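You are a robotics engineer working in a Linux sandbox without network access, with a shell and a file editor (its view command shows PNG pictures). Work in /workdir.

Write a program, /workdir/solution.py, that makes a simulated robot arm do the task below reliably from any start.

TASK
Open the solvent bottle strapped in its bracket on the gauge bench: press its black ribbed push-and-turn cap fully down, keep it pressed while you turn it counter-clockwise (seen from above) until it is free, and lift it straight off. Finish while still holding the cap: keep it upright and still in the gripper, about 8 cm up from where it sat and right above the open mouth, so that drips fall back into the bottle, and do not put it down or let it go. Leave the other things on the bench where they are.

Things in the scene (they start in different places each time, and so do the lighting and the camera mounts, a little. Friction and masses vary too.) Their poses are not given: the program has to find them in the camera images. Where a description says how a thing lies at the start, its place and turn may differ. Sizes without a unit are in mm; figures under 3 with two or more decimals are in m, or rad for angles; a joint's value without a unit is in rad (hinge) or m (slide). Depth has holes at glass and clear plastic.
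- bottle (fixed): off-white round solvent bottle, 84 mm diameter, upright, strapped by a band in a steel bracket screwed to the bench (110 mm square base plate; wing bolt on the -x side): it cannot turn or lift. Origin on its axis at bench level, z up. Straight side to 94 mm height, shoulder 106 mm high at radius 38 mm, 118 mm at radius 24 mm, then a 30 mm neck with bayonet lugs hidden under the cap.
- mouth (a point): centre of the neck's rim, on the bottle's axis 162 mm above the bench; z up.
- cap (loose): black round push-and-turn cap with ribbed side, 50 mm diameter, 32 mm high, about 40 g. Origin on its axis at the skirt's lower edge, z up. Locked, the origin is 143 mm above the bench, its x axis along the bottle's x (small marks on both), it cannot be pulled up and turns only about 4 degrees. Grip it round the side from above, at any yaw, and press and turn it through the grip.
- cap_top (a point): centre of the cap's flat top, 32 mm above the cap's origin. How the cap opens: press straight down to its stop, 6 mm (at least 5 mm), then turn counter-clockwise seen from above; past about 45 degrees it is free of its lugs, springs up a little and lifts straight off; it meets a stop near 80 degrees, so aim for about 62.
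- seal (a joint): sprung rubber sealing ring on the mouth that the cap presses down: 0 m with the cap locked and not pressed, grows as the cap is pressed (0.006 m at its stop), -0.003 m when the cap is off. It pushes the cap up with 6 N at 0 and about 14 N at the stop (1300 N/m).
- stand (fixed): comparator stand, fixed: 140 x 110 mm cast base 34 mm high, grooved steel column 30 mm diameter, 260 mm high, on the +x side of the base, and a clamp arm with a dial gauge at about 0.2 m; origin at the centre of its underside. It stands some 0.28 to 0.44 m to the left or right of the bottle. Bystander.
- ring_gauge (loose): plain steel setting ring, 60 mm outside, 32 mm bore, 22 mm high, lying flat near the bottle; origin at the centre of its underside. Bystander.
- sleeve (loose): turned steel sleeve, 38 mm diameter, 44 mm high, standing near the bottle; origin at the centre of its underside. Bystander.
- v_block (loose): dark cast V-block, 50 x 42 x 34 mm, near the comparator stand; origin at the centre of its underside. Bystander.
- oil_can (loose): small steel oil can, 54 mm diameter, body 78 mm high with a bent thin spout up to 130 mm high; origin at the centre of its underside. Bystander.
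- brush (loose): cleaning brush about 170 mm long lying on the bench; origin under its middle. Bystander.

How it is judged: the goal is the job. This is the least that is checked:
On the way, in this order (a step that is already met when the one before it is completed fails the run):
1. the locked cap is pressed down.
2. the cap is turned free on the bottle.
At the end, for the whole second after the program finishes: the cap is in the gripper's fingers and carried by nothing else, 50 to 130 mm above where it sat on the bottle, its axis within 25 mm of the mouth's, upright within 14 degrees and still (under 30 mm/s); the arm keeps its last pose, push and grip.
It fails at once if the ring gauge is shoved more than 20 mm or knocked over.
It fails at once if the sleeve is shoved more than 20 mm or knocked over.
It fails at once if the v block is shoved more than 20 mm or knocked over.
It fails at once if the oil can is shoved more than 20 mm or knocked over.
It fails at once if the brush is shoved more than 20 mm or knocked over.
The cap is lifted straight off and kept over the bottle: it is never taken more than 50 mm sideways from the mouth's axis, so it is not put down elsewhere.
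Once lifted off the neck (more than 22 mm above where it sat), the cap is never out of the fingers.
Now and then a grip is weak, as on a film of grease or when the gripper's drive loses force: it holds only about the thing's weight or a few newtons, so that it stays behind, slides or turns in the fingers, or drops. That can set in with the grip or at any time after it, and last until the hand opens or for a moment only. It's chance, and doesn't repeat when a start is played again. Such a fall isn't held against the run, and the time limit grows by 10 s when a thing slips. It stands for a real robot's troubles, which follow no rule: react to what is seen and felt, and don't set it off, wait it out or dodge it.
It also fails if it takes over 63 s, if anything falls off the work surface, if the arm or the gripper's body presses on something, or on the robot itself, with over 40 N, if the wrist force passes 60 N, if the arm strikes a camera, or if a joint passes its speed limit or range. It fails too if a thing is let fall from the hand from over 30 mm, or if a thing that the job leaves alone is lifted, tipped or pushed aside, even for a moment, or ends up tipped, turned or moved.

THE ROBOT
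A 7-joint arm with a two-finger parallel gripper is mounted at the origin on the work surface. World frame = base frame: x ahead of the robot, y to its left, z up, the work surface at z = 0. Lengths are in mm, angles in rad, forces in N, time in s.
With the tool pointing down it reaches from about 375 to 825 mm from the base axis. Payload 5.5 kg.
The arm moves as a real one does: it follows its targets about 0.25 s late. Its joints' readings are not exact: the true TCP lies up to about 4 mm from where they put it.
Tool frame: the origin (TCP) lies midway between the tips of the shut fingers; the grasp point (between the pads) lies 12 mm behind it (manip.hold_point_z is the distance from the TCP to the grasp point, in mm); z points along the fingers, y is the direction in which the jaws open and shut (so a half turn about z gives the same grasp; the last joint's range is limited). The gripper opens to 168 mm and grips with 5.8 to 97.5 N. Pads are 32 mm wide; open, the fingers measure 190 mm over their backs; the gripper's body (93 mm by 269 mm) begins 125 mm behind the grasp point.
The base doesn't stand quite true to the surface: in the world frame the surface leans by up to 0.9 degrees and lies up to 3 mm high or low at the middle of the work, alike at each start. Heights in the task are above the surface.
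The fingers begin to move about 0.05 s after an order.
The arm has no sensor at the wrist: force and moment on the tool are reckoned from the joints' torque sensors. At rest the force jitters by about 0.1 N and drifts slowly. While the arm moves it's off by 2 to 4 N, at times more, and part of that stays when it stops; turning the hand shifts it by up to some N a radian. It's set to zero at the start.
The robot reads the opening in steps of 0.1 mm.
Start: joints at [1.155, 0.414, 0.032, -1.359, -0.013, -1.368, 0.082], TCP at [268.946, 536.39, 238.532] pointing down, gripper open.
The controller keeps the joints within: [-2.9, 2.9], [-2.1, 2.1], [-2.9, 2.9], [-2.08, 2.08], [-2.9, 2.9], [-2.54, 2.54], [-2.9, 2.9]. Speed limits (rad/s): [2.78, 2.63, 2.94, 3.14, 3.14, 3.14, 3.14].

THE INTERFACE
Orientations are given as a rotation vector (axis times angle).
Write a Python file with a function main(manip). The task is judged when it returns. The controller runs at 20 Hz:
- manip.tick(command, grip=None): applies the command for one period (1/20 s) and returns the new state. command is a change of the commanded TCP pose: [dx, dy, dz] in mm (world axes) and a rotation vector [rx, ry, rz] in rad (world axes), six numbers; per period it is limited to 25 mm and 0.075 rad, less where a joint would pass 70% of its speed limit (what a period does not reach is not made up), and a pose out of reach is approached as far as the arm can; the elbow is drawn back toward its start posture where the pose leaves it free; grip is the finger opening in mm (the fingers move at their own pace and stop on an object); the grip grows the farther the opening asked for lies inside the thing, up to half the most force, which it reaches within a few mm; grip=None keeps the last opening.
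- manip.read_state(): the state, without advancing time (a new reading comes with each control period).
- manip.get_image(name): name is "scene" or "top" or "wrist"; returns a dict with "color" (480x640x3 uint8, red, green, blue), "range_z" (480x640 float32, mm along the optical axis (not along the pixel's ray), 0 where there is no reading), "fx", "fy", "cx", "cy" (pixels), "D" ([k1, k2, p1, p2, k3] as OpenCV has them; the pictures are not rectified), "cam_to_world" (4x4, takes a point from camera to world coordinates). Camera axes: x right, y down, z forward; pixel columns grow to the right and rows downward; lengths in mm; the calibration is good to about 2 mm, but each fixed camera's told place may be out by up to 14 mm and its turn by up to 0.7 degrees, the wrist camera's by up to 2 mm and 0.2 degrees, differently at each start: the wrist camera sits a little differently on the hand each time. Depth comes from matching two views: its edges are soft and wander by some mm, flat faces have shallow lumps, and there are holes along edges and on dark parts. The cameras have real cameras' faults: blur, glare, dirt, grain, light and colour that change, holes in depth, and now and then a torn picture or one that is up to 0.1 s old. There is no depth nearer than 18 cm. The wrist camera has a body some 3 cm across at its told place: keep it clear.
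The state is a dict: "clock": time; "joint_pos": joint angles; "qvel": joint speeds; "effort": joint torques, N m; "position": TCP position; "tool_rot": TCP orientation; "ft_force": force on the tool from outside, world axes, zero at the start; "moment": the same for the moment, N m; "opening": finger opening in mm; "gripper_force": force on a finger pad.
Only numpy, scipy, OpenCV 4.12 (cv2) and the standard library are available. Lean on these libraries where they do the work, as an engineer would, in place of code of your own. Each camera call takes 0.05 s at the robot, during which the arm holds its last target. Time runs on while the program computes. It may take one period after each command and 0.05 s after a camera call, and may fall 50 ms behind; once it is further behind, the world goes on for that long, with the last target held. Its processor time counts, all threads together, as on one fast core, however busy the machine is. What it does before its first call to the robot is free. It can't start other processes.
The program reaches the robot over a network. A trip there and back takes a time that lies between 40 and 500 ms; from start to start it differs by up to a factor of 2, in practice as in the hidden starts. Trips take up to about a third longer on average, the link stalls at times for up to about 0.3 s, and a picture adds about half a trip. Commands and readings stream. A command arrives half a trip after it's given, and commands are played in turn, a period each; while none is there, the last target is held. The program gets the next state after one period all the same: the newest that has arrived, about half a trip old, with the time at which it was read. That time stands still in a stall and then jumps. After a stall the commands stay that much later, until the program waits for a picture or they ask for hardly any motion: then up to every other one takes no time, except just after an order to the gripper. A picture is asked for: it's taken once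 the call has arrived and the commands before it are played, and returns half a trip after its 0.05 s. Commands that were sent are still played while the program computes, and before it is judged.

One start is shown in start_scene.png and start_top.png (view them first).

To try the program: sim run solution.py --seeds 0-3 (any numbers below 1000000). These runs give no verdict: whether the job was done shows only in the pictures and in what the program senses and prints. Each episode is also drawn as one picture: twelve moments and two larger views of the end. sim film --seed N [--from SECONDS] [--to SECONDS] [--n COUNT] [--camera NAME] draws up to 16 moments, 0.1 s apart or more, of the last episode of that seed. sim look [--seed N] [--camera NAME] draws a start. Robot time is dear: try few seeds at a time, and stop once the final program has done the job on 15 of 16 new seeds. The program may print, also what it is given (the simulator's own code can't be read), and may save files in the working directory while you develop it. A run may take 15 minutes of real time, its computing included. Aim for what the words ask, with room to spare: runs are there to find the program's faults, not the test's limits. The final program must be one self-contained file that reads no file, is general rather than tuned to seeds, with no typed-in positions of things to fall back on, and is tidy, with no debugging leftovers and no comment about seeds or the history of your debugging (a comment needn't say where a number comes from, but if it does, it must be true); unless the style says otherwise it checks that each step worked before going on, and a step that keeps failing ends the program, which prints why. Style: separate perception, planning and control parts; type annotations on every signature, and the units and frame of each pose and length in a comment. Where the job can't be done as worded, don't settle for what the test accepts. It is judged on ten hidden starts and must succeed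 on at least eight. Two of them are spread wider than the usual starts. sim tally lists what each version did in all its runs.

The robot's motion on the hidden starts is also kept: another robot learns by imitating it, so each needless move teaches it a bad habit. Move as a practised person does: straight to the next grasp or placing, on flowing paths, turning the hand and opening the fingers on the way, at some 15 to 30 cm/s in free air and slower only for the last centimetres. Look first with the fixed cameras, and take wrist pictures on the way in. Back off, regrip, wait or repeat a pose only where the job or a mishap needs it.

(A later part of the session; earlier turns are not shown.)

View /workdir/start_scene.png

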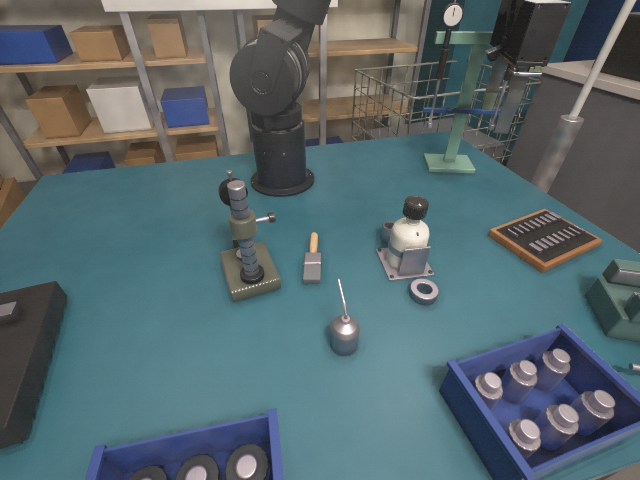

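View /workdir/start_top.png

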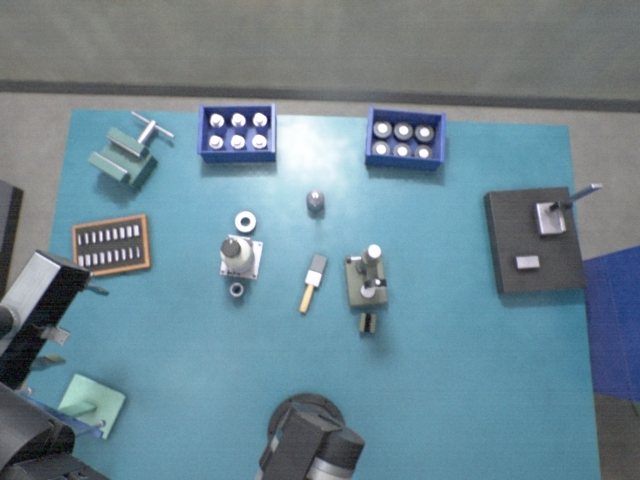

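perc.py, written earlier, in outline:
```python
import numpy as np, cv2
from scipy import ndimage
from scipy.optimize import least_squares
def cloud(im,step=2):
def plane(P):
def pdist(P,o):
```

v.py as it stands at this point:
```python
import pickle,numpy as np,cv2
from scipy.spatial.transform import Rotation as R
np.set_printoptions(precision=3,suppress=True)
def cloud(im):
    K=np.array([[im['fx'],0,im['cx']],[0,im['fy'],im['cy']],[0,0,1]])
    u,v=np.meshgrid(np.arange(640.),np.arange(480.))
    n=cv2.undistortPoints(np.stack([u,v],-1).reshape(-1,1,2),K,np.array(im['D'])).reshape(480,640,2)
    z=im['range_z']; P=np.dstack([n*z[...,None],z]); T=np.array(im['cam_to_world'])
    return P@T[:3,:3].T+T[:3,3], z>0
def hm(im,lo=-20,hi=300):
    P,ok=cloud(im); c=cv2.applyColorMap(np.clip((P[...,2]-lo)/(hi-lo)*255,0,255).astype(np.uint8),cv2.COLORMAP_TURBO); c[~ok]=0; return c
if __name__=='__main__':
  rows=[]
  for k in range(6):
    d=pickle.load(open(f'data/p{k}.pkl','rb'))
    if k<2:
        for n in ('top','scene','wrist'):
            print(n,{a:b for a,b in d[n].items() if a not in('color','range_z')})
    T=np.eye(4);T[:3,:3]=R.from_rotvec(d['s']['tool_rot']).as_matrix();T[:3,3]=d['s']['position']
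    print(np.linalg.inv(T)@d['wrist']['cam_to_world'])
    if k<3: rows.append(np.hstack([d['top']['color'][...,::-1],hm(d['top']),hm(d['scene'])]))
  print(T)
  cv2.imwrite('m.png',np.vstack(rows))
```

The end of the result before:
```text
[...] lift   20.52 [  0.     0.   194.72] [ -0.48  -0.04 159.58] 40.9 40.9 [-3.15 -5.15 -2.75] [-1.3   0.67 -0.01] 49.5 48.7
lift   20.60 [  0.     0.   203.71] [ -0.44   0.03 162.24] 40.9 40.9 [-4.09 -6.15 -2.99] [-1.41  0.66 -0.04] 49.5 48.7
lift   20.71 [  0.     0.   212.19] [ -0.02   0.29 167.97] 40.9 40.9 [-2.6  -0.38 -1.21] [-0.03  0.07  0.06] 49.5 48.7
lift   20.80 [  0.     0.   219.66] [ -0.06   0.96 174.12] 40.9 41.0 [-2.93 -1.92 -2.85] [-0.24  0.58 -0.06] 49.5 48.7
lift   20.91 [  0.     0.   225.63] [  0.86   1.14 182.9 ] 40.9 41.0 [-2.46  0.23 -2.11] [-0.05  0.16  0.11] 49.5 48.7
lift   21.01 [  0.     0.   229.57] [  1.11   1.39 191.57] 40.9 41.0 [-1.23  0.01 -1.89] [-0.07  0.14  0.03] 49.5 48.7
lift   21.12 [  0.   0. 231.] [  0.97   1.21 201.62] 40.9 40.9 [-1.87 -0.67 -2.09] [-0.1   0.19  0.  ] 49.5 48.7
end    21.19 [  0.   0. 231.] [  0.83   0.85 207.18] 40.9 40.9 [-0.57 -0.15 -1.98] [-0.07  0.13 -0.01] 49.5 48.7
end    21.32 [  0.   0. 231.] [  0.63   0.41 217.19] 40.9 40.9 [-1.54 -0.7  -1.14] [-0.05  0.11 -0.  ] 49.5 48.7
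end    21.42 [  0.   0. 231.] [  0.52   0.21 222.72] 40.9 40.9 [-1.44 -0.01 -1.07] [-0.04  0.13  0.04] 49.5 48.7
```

```bash
cd /workdir; cat > t.py <<'E'
import pickle,numpy as np
from perc import *
from scipy.spatial.transform import Rotation as R
np.set_printoptions(precision=2,suppress=True)
for f in ('data/e_560_259.pkl','data/e_424_-175.pkl'):
    log,ims,o,sc=pickle.load(open(f,'rb'))
    for k,(im,s) in enumerate(ims):
        P=cloud(im); c=plane(P)
        Q=P[(np.hypot(*(P[:,:2]-o[:2]).T)<50)&(P[:,2]>o[2]+80)&(P[:,2]<o[2]+185)]; Q=Q[::max(1,len(Q)//800)]
        r=least_squares(lambda o:pdist(Q,o),o,loss='cauchy',f_scale=1.5)
        T=P[(np.hypot(*(P[:,:2]-o[:2]).T)<15)&(P[:,2]>o[2]+160)]
        tcp=im['cam_to_world'][:3,3]-R.from_rotvec(s['tool_rot']).apply([72.32,8.226,-238.94])
        print(k,'fit',r.x-o,(r.fun<3).mean().round(2),'top',np.median(T[:,2])-o[2],'plane',c[:2]*1000,c[:2]@o[:2]+c[2]-o[2],'tcp',tcp-o,s['position']-o)
E
python3 t.py
```

```text
0 fit [ 0.2  -0.44 -0.07] 0.97 top 174.9291079057768 plane [-5.23  1.96] -0.009823431269033178 tcp [ -1.83  -7.58 268.01] [ -1.83  -7.63 259.56]
1 fit [ 0.03 -0.   -0.02] 0.97 top 174.88855772157964 plane [-5.41  2.08] 0.009264766367924282 tcp [ -1.42  -7.61 248.  ] [ -1.49  -7.64 248.16]
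2 fit [ 0.05 -1.22 -0.11] 0.91 top 174.87462738119976 plane [-5.33  1.97] -0.049668850364374406 tcp [ -0.65   2.23 151.93] [ -0.39   1.63 151.59]
3 fit [ 1.01 -1.33 -1.46] 0.91 top 173.3765548965397 plane [-5.25  1.73] -0.05030502554312288 tcp [  0.2   -0.24 149.69] [  0.2   -0.24 149.69]
4 fit [ 1.08  5.09 -6.33] 0.82 top 168.47617845922127 plane [-6.67 -1.94] -0.11792161443413096 tcp [  1.77   0.11 144.65] [  1.77   0.09 144.65]
5 fit [ 0.38 -1.25 -0.45] 0.95 top 255.18068124436832 plane [-6.47 -1.69] -0.0895144600064447 tcp [ -0.21   1.67 231.61] [  0.01   0.95 231.83]
0 fit [-0.25 -0.2  -0.01] 0.97 top 174.93625100706953 plane [-1.8  -1.24] 0.15626624225126395 tcp [  0.56  -4.46 250.24] [  0.63  -4.41 233.95]
1 fit [-0.31 -0.14  0.02] 0.96 top 174.98159733903398 plane [-1.76 -1.08] 0.07490633247242995 tcp [  1.44  -5.71 225.78] [  1.25  -5.68 226.49]
2 fit [-0.66 -0.54 -0.17] 0.9 top 174.82304783710623 plane [-1.98 -0.94] 0.025951671513039898 tcp [  0.11   0.62 150.49] [ -0.01   0.49 150.8 ]
3 fit [-0.55 -0.37 -0.38] 0.91 top 174.53275162479787 plane [-2.21 -0.72] -0.009525586216438509 tcp [ -0.44  -1.05 151.57] [ -0.44  -1.04 151.57]
4 fit [ 2.76  3.54 -6.28] 0.8 top 168.38592655340918 plane [-3.77 -1.76] -0.12368770019889874 tcp [  0.03  -0.92 145.27] [ -0.09  -0.88 145.31]
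5 fit [-2.13 -0.52 -0.65] 0.9 top 254.43741403729584 plane [-3.57 -1.51] -0.0703843758576026 tcp [  0.15   0.22 231.43] [  0.15   0.19 231.54]
```

```bash
cd /workdir; cat > solution.py <<'E'
"""Open the push-and-turn cap of a solvent bottle and hold it above the mouth.

Lengths are in mm, angles in rad, forces in N, moments in N m and times in s. Points are in the
world frame (the arm's base frame, z up) unless a comment says otherwise. The tool always points
down, so a pose is a TCP position and a yaw: the heading of the tool's x axis about world z.
"""
from __future__ import annotations

from collections import deque
from dataclasses import dataclass
from typing import Any, Iterator

import cv2
import numpy as np
from scipy import ndimage
from scipy.interpolate import BPoly
from scipy.optimize import least_squares
from scipy.spatial.distance import cdist
from scipy.spatial.transform import Rotation

Array = np.ndarray
Image = dict[str, Any]
State = dict[str, Any]

UP = np.array([0.0, 0.0, 1.0])  # world frame
PERIOD = 0.05  # s

CAP_RADIUS = 25.0  # mm
CAP_TOP = 175.0  # mm above the bench, cap locked
# Outline of the closed bottle: (radius from its axis, height above the bench), mm.
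OUTLINE = np.array([[0, CAP_TOP], [CAP_RADIUS, CAP_TOP], [CAP_RADIUS, 143], [15, 143], [15, 124],
                    [24, 118], [38, 106], [42, 94], [42, 70]])

LOOK_HEIGHT = 45.0  # mm, TCP above the cap's top for the wrist picture
GRIP_DEPTH = 24.0  # mm, TCP below the cap's top when gripping
LIFT = 80.0  # mm, cap above its seat at the end
OPEN, SHUT = 80.0, 36.0  # mm, finger openings asked for

PRESS_STROKE = 7.8  # mm of command: the cap's travel and the arm's give under the push
PRESS_TRAVEL = 5.3  # mm, least measured travel that counts as fully down
ARM_STIFFNESS = 15.0  # N/mm, vertical
PUSH_LOST, PUSH_LOW, PUSH_AIM, PUSH_HIGH = 11.0, 19.0, 25.0, 34.0  # N, on the cap
TURN = np.radians(63.0)  # rad from locked, aimed for
TURN_FREE = np.radians(56.0)  # rad from locked, safely past the lugs
JAM_MOMENT = 0.9  # N m about the cap's axis
RESPONSE = 0.7  # s from the last command to a reading that shows its full effect
ATTEMPTS = 5


class Mishap(Exception):
    """A step went wrong in a way that a fresh grip may cure."""


class Failure(Exception):
    """The job cannot go on."""


def wrap(angle: float) -> float:
    """The same angle within [-pi, pi), rad."""
    return (angle + np.pi) % (2 * np.pi) - np.pi


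def azimuth(point: Array) -> float:
    """Heading about world z (rad) of a world point or direction."""
    return float(np.arctan2(point[1], point[0]))


# ---------------------------------------------------------------------------------- perception

def intrinsics(image: Image) -> tuple[Array, Array]:
    """Camera matrix (pixels) and distortion coefficients."""
    matrix = np.array([[image["fx"], 0, image["cx"]], [0, image["fy"], image["cy"]], [0, 0, 1]])
    return matrix, np.asarray(image["D"], float)


def point_cloud(image: Image) -> Array:
    """World points (N x 3, mm) of every other pixel that has a depth reading."""
    depth = image["range_z"][::2, ::2]
    rows, cols = np.nonzero(depth > 0)
    if len(rows) == 0:
        return np.empty((0, 3))
    rays = cv2.undistortPoints(2.0 * np.c_[cols, rows][:, None], *intrinsics(image))[:, 0]
    pose = np.asarray(image["cam_to_world"])
    return (np.c_[rays, np.ones(len(rays))] * depth[rows, cols, None]) @ pose[:3, :3].T + pose[:3, 3]


def distance_xy(points: Array, centre: Array) -> Array:
    """Horizontal distances (mm) of world points from a world point."""
    return np.hypot(points[:, 0] - centre[0], points[:, 1] - centre[1])


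def fit_plane(points: Array, bands: tuple[float, ...]) -> Array:
    """(a, b, c) of z = a x + b y + c (world, mm), refitted to the points in each band (mm)."""
    design = np.c_[points[:, :2], np.ones(len(points))]
    plane = np.array([0.0, 0.0, np.median(points[:, 2])])
    for band in bands:
        near = np.abs(design @ plane - points[:, 2]) < band
        plane = np.linalg.lstsq(design[near], points[near, 2], rcond=None)[0]
    return plane


def work_area(image: Image) -> tuple[Array, Array]:
    """World points (mm) in front of the arm and within its reach, and their heights (mm) above
    the bench as this picture shows it."""
    points = point_cloud(image)
    reach = np.hypot(points[:, 0], points[:, 1])
    points = points[(reach > 280) & (reach < 900) & (points[:, 0] > 150)]
    low = points[np.abs(points[:, 2]) < 50][::5]
    if len(low) < 100:
        return np.empty((0, 3)), np.empty(0)
    bench = fit_plane(low, (20, 10, 6, 4))
    return points, points[:, 2] - points[:, :2] @ bench[:2] - bench[2]


def outline_distance(origin: Array, points: Array) -> Array:
    """Distances (mm) of world points from the closed bottle standing at origin (world, mm)."""
    section = np.c_[distance_xy(points, origin), points[:, 2] - origin[2]]
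    edges = np.diff(OUTLINE, axis=0)
    offsets = section[:, None] - OUTLINE[:-1]
    along = np.clip((offsets * edges).sum(-1) / (edges * edges).sum(-1), 0, 1)
    return np.linalg.norm(offsets - along[..., None] * edges, axis=-1).min(axis=1)


def find_bottle(points: Array, heights: Array, tolerance: float) -> Array | None:
    """The bottle's origin (world, mm): where its outline fits a tall cluster of points best.
    Points within tolerance (mm) of the outline count as fitting."""
    tall = (heights > 92) & (heights < CAP_TOP + 20)
    points, heights = points[tall], heights[tall]
    if len(points) == 0:
        return None
    cells = tuple(((points[:, :2] - points[:, :2].min(axis=0)) // 14).astype(int).T)
    occupied = np.zeros((cells[0].max() + 1, cells[1].max() + 1), bool)
    occupied[cells] = True
    labels, count = ndimage.label(occupied, np.ones((3, 3)))
    best, best_share = None, 0.7
    for label in range(1, count + 1):
        member = labels[cells] == label
        if member.sum() < 30:
            continue
        guess = np.median(points[member] - np.outer(heights[member], UP), axis=0)
        near = points[distance_xy(points, guess) < 70]
        if len(near) < 60:
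            continue
        fit = least_squares(outline_distance, guess, args=(near[::1 + len(near) // 600],),
                            loss="soft_l1", f_scale=tolerance / 3, max_nfev=25)
        share = np.mean(fit.fun < tolerance)
        if share > best_share and abs(fit.x[2] - guess[2]) < 7:
            best, best_share = fit.x, share
    return best


def tall_obstacles(points: Array, heights: Array, tcp: Array, bottle: Array) -> Array:
    """(world x, world y, height above the bench) in mm of tall things other than the bottle
    and the hand at tcp (both world, mm)."""
    keep = ((heights > 120) & (heights < 330)
            & (distance_xy(points, tcp) > 200) & (distance_xy(points, bottle) > 90))
    return np.c_[points[keep, :2], heights[keep]]


def mark_heading(image: Image, top: Array) -> float | None:
    """World heading (rad) of the light mark on the cap whose top centre is top (world, mm)."""
    headings = np.radians(np.arange(0, 360, 2))
    radii = np.linspace(10, 17, 8)  # mm from the cap's axis
    ring = top + radii[:, None, None] * np.c_[np.cos(headings), np.sin(headings), 0 * headings]
    to_camera = np.linalg.inv(image["cam_to_world"])
    pixels = cv2.projectPoints(ring.reshape(-1, 3), cv2.Rodrigues(to_camera[:3, :3])[0],
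                               to_camera[:3, 3], *intrinsics(image))[0]
    grey = cv2.medianBlur(cv2.cvtColor(image["color"], cv2.COLOR_RGB2GRAY), 3)
    polar = cv2.remap(grey, pixels.reshape(len(radii), -1, 2).astype(np.float32), None,
                      cv2.INTER_LINEAR).mean(axis=0)
    contrast = ndimage.gaussian_filter1d(polar - ndimage.median_filter(polar, 31, mode="wrap"),
                                         2, mode="wrap")
    peak = int(np.argmax(contrast))
    rival = np.roll(contrast, -peak)[12:-12].max()
    return float(headings[peak]) if contrast[peak] > max(8.0, 2.5 * rival) else None


def find_cap_top(points: Array, near: Array, reach: float, span: float) -> Array | None:
    """Centre (world, mm) of an upright cap's top, sought within reach (mm) sideways and span
    (mm) up or down from near (world, mm)."""
    points = points[(distance_xy(points, near) < reach + CAP_RADIUS)
                    & (np.abs(points[:, 2] - near[2]) < span)]
    core = points[distance_xy(points, near) < 0.7 * CAP_RADIUS]
    if len(core) < 40:
        return None
    plane = fit_plane(core, (8, 3, 1.5))
    face = points[np.abs(points[:, 2] - points[:, :2] @ plane[:2] - plane[2]) < 1.5]
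    if len(face) < 100 or np.hypot(*plane[:2]) > np.tan(np.radians(14)):
        return None
    face = face[distance_xy(face, np.median(face, axis=0)) < CAP_RADIUS + 3]
    centre, radius = cv2.minEnclosingCircle(face[:, :2].astype(np.float32))
    if radius < 0.8 * CAP_RADIUS:
        return None
    return np.r_[centre, plane[:2] @ centre + plane[2]]


# ------------------------------------------------------------------------------------ planning

def ease(duration: float) -> Array:
    """Progress from 0 to 1, a value per period, that starts and ends at rest."""
    t = np.linspace(0, 1, max(2, round(duration / PERIOD)) + 1)[1:]
    return t * t * (3 - 2 * t)


def pace(path: Array) -> Array:
    """Resample poses (rows of world x, y, z in mm and yaw in rad) to one per period."""
    cruise, speed_up, slow_down = 280.0, 600.0, 350.0  # mm/s, mm/s^2, mm/s^2
    steps = np.linalg.norm(np.diff(path[:, :3], axis=0), axis=1)
    middle = np.cumsum(steps) - steps / 2
    speed = np.minimum(cruise, np.sqrt(2 * np.minimum(speed_up * middle,
                                                      slow_down * (steps.sum() - middle))))
    times = np.r_[0, np.cumsum(steps / speed)]
    ticks = np.linspace(0, times[-1], int(np.ceil(times[-1] / PERIOD)) + 1)[1:]
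    return np.column_stack([np.interp(ticks, times, column) for column in path.T])


def is_clear(path: Array, obstacles: Array) -> bool:
    """Whether the fingers and the gripper's body pass over the obstacles (world, mm)."""
    apart = cdist(path[:, :2], obstacles[:, :2])
    above = path[:, 2:3] - obstacles[:, 2]  # mm, TCP above each obstacle point
    return not np.any((apart < 110) & (above < 35) | (apart < 180) & (above < -100))


def plan_transit(start: Array, yaw: float, goal: Array, obstacles: Array) -> Array:
    """Poses (world x, y, z in mm, yaw in rad), one per period, of the lowest clear arc from
    start that comes down upright onto goal (both world, mm), the hand facing away from the base."""
    first = np.array([np.hypot(*start[:2]), azimuth(start), start[2], yaw])
    last = np.array([np.hypot(*goal[:2]), azimuth(goal), goal[2], azimuth(goal)])
    for crest in np.arange(goal[2] + 60, goal[2] + 260, 10):
        controls = first + np.outer([0, 0.3, 1, 1, 1], last - first)
        controls[1:4, 2] = crest, crest, (crest + goal[2]) / 2 + 20
        radius, heading, z, yaws = BPoly(controls[:, None], [0, 1])(np.linspace(0, 1, 200)).T
        path = np.c_[radius * np.cos(heading), radius * np.sin(heading), z, yaws]
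        if is_clear(path[::4], obstacles):
            return pace(path)
    raise Failure("no clear way to the bottle")


def plan_line(start: Array, yaw: float, goal: Array, goal_yaw: float, duration: float) -> Array:
    """Poses (world x, y, z in mm, yaw in rad), one per period, on a straight line."""
    first, last = np.r_[start, yaw], np.r_[goal, goal_yaw]
    return first + np.outer(ease(duration), last - first)


def plan_descent(start: Array, yaw: float, goal: Array) -> Array:
    """Like plan_line at a steady yaw, but lined up with goal before the fingers pass the cap."""
    path = plan_line(start, yaw, goal, yaw, 0.9)
    aligning = ease(0.55)
    path[:, :2] = goal[:2]
    path[:len(aligning), :2] = start[:2] + np.outer(aligning, goal[:2] - start[:2])
    return path


# ------------------------------------------------------------------------------------- control

class Arm:
    """Keeps the commanded pose and the newest reading of the robot."""

    def __init__(self, manip: Any) -> None:
        self.manip = manip
        self.state: State = manip.read_state()
        self.target: Array = self.position.copy()  # commanded TCP, world, mm
        self.target_yaw: float = self.yaw  # commanded yaw, world, rad

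    @property
    def position(self) -> Array:
        """Measured TCP, world, mm."""
        return np.asarray(self.state["position"], float)

    @property
    def yaw(self) -> float:
        """Measured yaw, world, rad."""
        return azimuth(Rotation.from_rotvec(self.state["tool_rot"]).as_matrix()[:, 0])

    @property
    def load(self) -> Array:
        """Upward force (N) and moment about world z (N m) on the tool."""
        return np.array([self.state["ft_force"][2], self.state["moment"][2]])

    @property
    def spans_cap(self) -> bool:
        """Whether the fingers stand a cap's width apart."""
        return abs(self.state["opening"] - 2 * CAP_RADIUS) < 4

    @property
    def grips_firmly(self) -> bool:
        return self.spans_cap and self.state["gripper_force"] > 25

    def step(self, target: Array, yaw: float, grip: float | None = None) -> None:
        """Command a TCP position (world, mm), yaw (rad) and opening (mm) for one period."""
        self.state = self.manip.tick(np.r_[target - self.target, 0, 0, yaw - self.target_yaw], grip)
        self.target, self.target_yaw = np.array(target), yaw

    def hold(self, grip: float | None = None) -> None:
        """Keep the pose for one period, asking for an opening (mm) if one is given."""
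        self.step(self.target, self.target_yaw, grip)

    def follow(self, path: Array, grip: float | None = None) -> None:
        """Play poses (world x, y, z in mm, yaw in rad) with an opening (mm)."""
        for pose in path:
            self.step(pose[:3], pose[3], grip)

    def line_to(self, goal: Array, duration: float) -> Array:
        """Poses from the commanded one straight to goal (world, mm) at the present yaw."""
        return plan_line(self.target, self.target_yaw, goal, self.target_yaw, duration)

    def during(self, duration: float) -> Iterator[None]:
        """Loop until the readings have advanced by duration (s), however the link stalls."""
        end = self.state["clock"] + duration
        while self.state["clock"] < end:
            yield

    def settle(self, duration: float = RESPONSE) -> None:
        for _ in self.during(duration):
            self.hold()

    def picture(self, camera: str) -> Image:
        image = self.manip.get_image(camera)
        self.state = self.manip.read_state()
        return image


@dataclass
class Cap:
    """What is known about the cap."""
    seat: Array  # centre of its top when locked, world, mm
    top: Array  # centre of its top where it rests now, world, mm
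    locked_mark: float | None  # world heading of its mark when locked, rad
    locked_yaw: float  # the hand's yaw that goes with the locked cap, rad
    turned: float = 0.0  # rad counter-clockwise from locked


@dataclass
class Grip:
    """Readings from the moment the fingers closed."""
    position: Array  # TCP, world, mm
    unloaded: Array  # Arm.load without contact, N and N m


def survey(arm: Arm) -> tuple[Array, Array]:
    """Rough bottle origin and obstacle points (world, mm) from the fixed cameras."""
    for _ in range(ATTEMPTS):
        views = [work_area(arm.picture(camera)) for camera in ("scene", "top")]
        found = [origin for view in views if (origin := find_bottle(*view, 6.0)) is not None]
        if found and distance_xy(np.array(found), found[0]).max() < 60:
            # The bench is nearer to z = 0 than the fixed cameras can measure.
            bottle = np.mean(found, axis=0) * [1, 1, 0]
            return bottle, np.vstack([tall_obstacles(*view, arm.position, bottle) for view in views])
    raise Failure("the fixed cameras do not show the bottle")


def approach(arm: Arm) -> Cap:
    """Swing over to the bottle and locate the cap from just above it."""
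    rough, obstacles = survey(arm)
    above = rough + (CAP_TOP + LOOK_HEIGHT) * UP
    arm.follow(plan_transit(arm.target, arm.target_yaw, above, obstacles), OPEN)
    for _ in range(ATTEMPTS):
        image = arm.picture("wrist")
        origin = find_bottle(*work_area(image), 3.0)
        if origin is not None and np.linalg.norm(origin - rough) < 45:
            seat = origin + CAP_TOP * UP
            return Cap(seat, seat, mark_heading(image, seat), arm.target_yaw)
    raise Failure("the wrist camera does not show the bottle")


def grasp(arm: Arm, cap: Cap) -> Grip:
    """Lower the open fingers round the cap and close them."""
    arm.follow(plan_descent(arm.target, arm.target_yaw, cap.top - GRIP_DEPTH * UP), OPEN)
    arm.settle(0.2)
    loads = deque([arm.load], maxlen=4)
    for _ in arm.during(1.5):
        height = arm.position
        arm.hold(SHUT)
        if arm.state["opening"] > 2 * CAP_RADIUS + 10:
            loads.append(arm.load)
        if arm.grips_firmly:
            return Grip(height, np.median(loads, axis=0))
    raise Mishap("no firm grip on the cap")


def guide(arm: Arm, grip: Grip, z: float, yaw: float) -> tuple[float, float]:
    """Command a TCP height (world, mm) and yaw (rad) while giving way sideways to the fixed
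    bottle. Returns the push on the cap (N) and the moment against the turn (N m)."""
    held = np.clip(arm.position[:2], grip.position[:2] - 5, grip.position[:2] + 5)
    arm.step(np.r_[arm.target[:2] + 0.15 * (held - arm.target[:2]), z], yaw)
    if not arm.grips_firmly:
        raise Mishap("the grip gave way")
    push, moment = arm.load - grip.unloaded
    return push, -moment


def press(arm: Arm, grip: Grip, stroke: float) -> None:
    """Push the cap down to its stop, about stroke (mm of command) below where it was gripped."""
    goal, duration = grip.position[2] - stroke, 0.6
    while goal > grip.position[2] - stroke - 5:
        for pose in arm.line_to(np.r_[arm.target[:2], goal], duration):
            guide(arm, grip, pose[2], arm.target_yaw)
        for _ in arm.during(RESPONSE):
            push, _ = guide(arm, grip, goal, arm.target_yaw)
            travel = grip.position[2] - arm.position[2]
            if push > PUSH_LOW and travel > PRESS_TRAVEL + stroke - PRESS_STROKE:
                return
        if push < 7:
            raise Mishap("the fingers slid down the cap")
        if push > PUSH_HIGH:
            raise Mishap("the cap does not go down")
        goal, duration = goal - max((PUSH_AIM - push) / ARM_STIFFNESS, 0.4), 0.15
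    raise Mishap("the cap's stop was not felt")


def turn(arm: Arm, cap: Cap, grip: Grip) -> None:
    """Turn the pressed cap past its lugs, keeping the push on."""
    first_yaw, first_turned = arm.target_yaw, cap.turned
    angle = TURN - first_turned
    progress = ease(0.3 + angle)
    waiting = np.ones(round(2 * RESPONSE / PERIOD))
    for share in np.r_[progress, waiting]:
        push = arm.load[0] - grip.unloaded[0]
        trim = 0.04 * (int(push > PUSH_HIGH) - int(push < PUSH_LOW))  # mm
        push, moment = guide(arm, grip, arm.target[2] + trim, first_yaw + share * angle)
        if push < PUSH_LOST and moment < JAM_MOMENT:
            raise Mishap("the cap slipped up in the fingers")
        if moment > JAM_MOMENT:
            raise Mishap("the cap does not turn")
        cap.turned = first_turned + wrap(arm.yaw - first_yaw)
        if cap.turned > TURN_FREE and share == 1:
            return
    raise Mishap("the hand did not complete the turn")


def tug(arm: Arm, cap: Cap, grip: Grip) -> None:
    """Pull gently to just above the cap's locked height to feel whether it is really free."""
    depth = cap.top[2] - grip.position[2]  # mm, TCP below the cap's top
    goal = max(cap.seat[2] - depth + 2, arm.target[2])
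    for pose in arm.line_to(np.r_[arm.target[:2], goal], 0.5):
        guide(arm, grip, pose[2], arm.target_yaw)
    arm.settle()
    if arm.load[0] - grip.unloaded[0] < -10:
        cap.turned = TURN / 2
        raise Mishap("the cap is still under its lugs")


def lift(arm: Arm, cap: Cap) -> None:
    """Raise the cap straight off and see that it stays put in the fingers."""
    depth = GRIP_DEPTH  # mm, TCP below the cap's top
    duration = 1.2
    for _ in range(2 * ATTEMPTS):
        goal = np.r_[arm.target[:2], cap.seat[2] + LIFT - depth]
        for pose in arm.line_to(goal, duration):
            arm.step(pose[:3], pose[3])
            if not arm.spans_cap:
                raise Mishap("the cap left the fingers")
        arm.settle(0.3)
        points = point_cloud(arm.picture("wrist"))
        if not arm.spans_cap:
            raise Mishap("the cap left the fingers")
        top = find_cap_top(points, arm.position + GRIP_DEPTH * UP, 0, GRIP_DEPTH)
        if top is not None:
            seen = top[2] - arm.position[2]
            if abs(seen - depth) < (5 if depth == GRIP_DEPTH else 1):
                return
            depth = seen
        duration = 0.3
    raise Failure("the cap is not seen upright and steady in the fingers")


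def let_go_and_look(arm: Arm, cap: Cap) -> None:
    """Open the fingers after a mishap, rise just clear and see how the cap lies now."""
    for _ in arm.during(1.5):
        arm.hold(OPEN)
        if arm.state["opening"] > 2 * CAP_RADIUS + 8:
            break
    yaw = cap.locked_yaw + np.clip(cap.turned, 0, TURN)
    arm.follow(plan_line(arm.target, arm.target_yaw, cap.seat + 30 * UP, yaw, 0.8))
    arm.settle(0.3)
    for _ in range(ATTEMPTS):
        image = arm.picture("wrist")
        top = find_cap_top(point_cloud(image), cap.seat + 6 * UP, 8, 18)
        if top is not None:
            break
    else:
        raise Failure("the cap is no longer upright on the bottle")
    cap.top = top
    mark = mark_heading(image, top)
    if mark is not None and cap.locked_mark is not None:
        cap.turned = wrap(mark - cap.locked_mark)


def main(manip: Any) -> None:
    arm = Arm(manip)
    try:
        cap = approach(arm)
        for attempt in range(ATTEMPTS):
            try:
                if attempt:
                    let_go_and_look(arm, cap)
                grip = grasp(arm, cap)
                raised = cap.top[2] - cap.seat[2]  # mm, the cap's rest above its locked height
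                if cap.turned < TURN_FREE and raised < 2:
                    press(arm, grip, PRESS_STROKE + raised)
                    turn(arm, cap, grip)
                if attempt:
                    tug(arm, cap, grip)
                lift(arm, cap)
                print("The cap is off and held above the mouth.")
                return
            except Mishap as mishap:
                print(f"Attempt {attempt + 1}: {mishap}.")
        raise Failure(f"the cap did not come off in {ATTEMPTS} attempts")
    except Failure as failure:
        print(f"Stopped: {failure}.")
E
cat > mk.py <<'E'
# builds dev.py = solution + logging/fault-injecting wrapper
import sys
fault=sys.argv[1] if len(sys.argv)>1 else ''
open('dev.py','w').write(open('solution.py').read().replace('def main(','def real_main(')+'''
import pickle,sys,os
FAULT=%r
class W:
    def __init__(s,m): s.m=m; s.log=[]; s.ims=[]; s.c=np.zeros(6); s.n={}; s.g=None; s.done=False; s.open=0
    def read_state(s): return s.m.read_state()
    def tag(s):
        f=sys._getframe()
        while f.f_back.f_code.co_name!='real_main': f=f.f_back
        return f.f_code.co_name
    def get_image(s,n):
        im=s.m.get_image(n); s.ims.append((s.tag(),n,im,s.m.read_state())); return im
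    def tick(s,c,g=None):
        t=s.tag(); s.n[t]=s.n.get(t,0)+1
        if g is not None: s.g=g
        if FAULT:
            a,k,dur,w=FAULT.split(',')
            if t==a and s.n[t]==int(k): s.open=int(dur)
            if s.open>0: s.open-=1; g=float(w)
            else: g=s.g
        st=s.m.tick(c,g); s.c=s.c+c; s.log.append((t,s.c.copy(),st)); return st
def main(m):
    w=W(m); s0=m.read_state()
    try: real_main(w)
    finally:
        L=w.log; T={}
        for t,c,st in L: T.setdefault(t,[]).append(st)
        print(' '.join(f"{t}@{v[0]['clock']:.1f}" for t,v in T.items()))
        if 'turn' in T:
            z0=T['press'][0]['position'][2]; f0=T['grasp'][-6]['ft_force']; m0=T['grasp'][-6]['moment'][2]
            F=np.array([x['ft_force']-f0 for x in T['turn']]); Z=[z0-x['position'][2] for x in T['turn']]
            print(f"push {F[:,2].min():.0f}..{F[:,2].max():.0f} lat {np.hypot(F[:,0],F[:,1]).max():.0f} travel {min(Z):.1f}..{max(Z):.1f} Mz {max(m0-x['moment'][2] for x in T['turn']):.2f} pressticks {len(T['press'])} pics {len(w.ims)}")
        p=[x for x in w.ims if x[1]=='wrist'][0][3]['position']; name=f'data/r_{int(p[0])}_{int(p[1])}.pkl'; print(name)
        pickle.dump((s0,L,w.ims),open(name,'wb'))
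''' % fault)
E
cat > t.py <<'E'
import pickle,time,numpy as np
from solution import *
np.set_printoptions(precision=2,suppress=True)
for k in range(6):
    d=pickle.load(open(f'data/p{k}.pkl','rb')); t=time.time()
    V=[work_area(d[n]) for n in('scene','top')]; F=[find_bottle(*v,6.) for v in V]
    b=np.mean(F,0)*[1,1,0]; ob=np.vstack([tall_obstacles(*v,d['s']['position'],b) for v in V])
    p=plan_transit(d['s']['position'],1.106,b+220*UP,ob)
    print(F,len(ob),'T',len(p)*.05,'zmax',p[:,2].max().round(),'last',p[-8]-p[-1],time.time()-t)
for f in ('data/e_560_259.pkl','data/e_424_-175.pkl'):
    log,ims,o,sc=pickle.load(open(f,'rb'))
    print(find_bottle(*work_area(ims[0][0]),3.)-o)
    for (im,s),h in zip(ims,(175,175,175,175,169,255)):
        top=find_cap_top(point_cloud(im),o+h*UP,8 if h==175 else 0,18); print(top-o,np.degrees(mark_heading(im,top)))
E
python3 t.py
```

```text
[array([ 462.08, -125.36,   -3.69]), array([ 461.81, -133.72,   15.17])] 633 T 3.5 zmax 310.0 last [ 0.52  1.07 24.36  0.  ] 0.056899070739746094
[array([524.72, 194.07,  -2.92]), array([541.7 , 189.45,  11.  ])] 786 T 2.3000000000000003 zmax 272.0 last [-0.81  2.91 23.58  0.01] 0.04466438293457031
[array([ 425.37, -181.79,   -6.42]), array([ 413.97, -162.75,   -9.11])] 782 T 3.7 zmax 326.0 last [ 0.48  0.7  24.75  0.  ] 0.05675697326660156
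[array([558.31, 251.23,  15.21]), array([574.93, 257.24,   2.61])] 808 T 2.2 zmax 272.0 last [-1.38  2.69 23.71  0.  ] 0.043283700942993164
[array([586.73, 222.97,   9.58]), array([589.82, 222.02, -13.57])] 888 T 2.35 zmax 272.0 last [-1.33  2.93 23.46  0.01] 0.05079793930053711
[array([ 582.52, -236.19,    4.02]), array([ 577.27, -236.89,   -6.14])] 1026 T 4.05 zmax 310.0 last [ 0.59  1.57 24.47  0.  ] 0.05947995185852051
[ 0.21 -0.39 -0.07]
[  0.95   0.21 174.93] 336.0
[  1.7    0.23 174.98] 334.0
[  1.16  -0.67 174.92] 334.0
[  0.1    2.86 173.44] 326.0
[  0.7    0.49 168.49] 38.0
[ -0.49   2.12 255.24] 40.0
[-0.36 -0.35  0.01]
[  0.45  -0.73 174.99] 22.0
[  0.37  -0.5  175.05] 22.0
[ -0.16  -0.73 174.82] 22.0
[  2.78   3.18 174.53] 16.0
[ -1.41   1.29 168.43] 86.0
[ -1.02   1.88 254.46] 86.0
```

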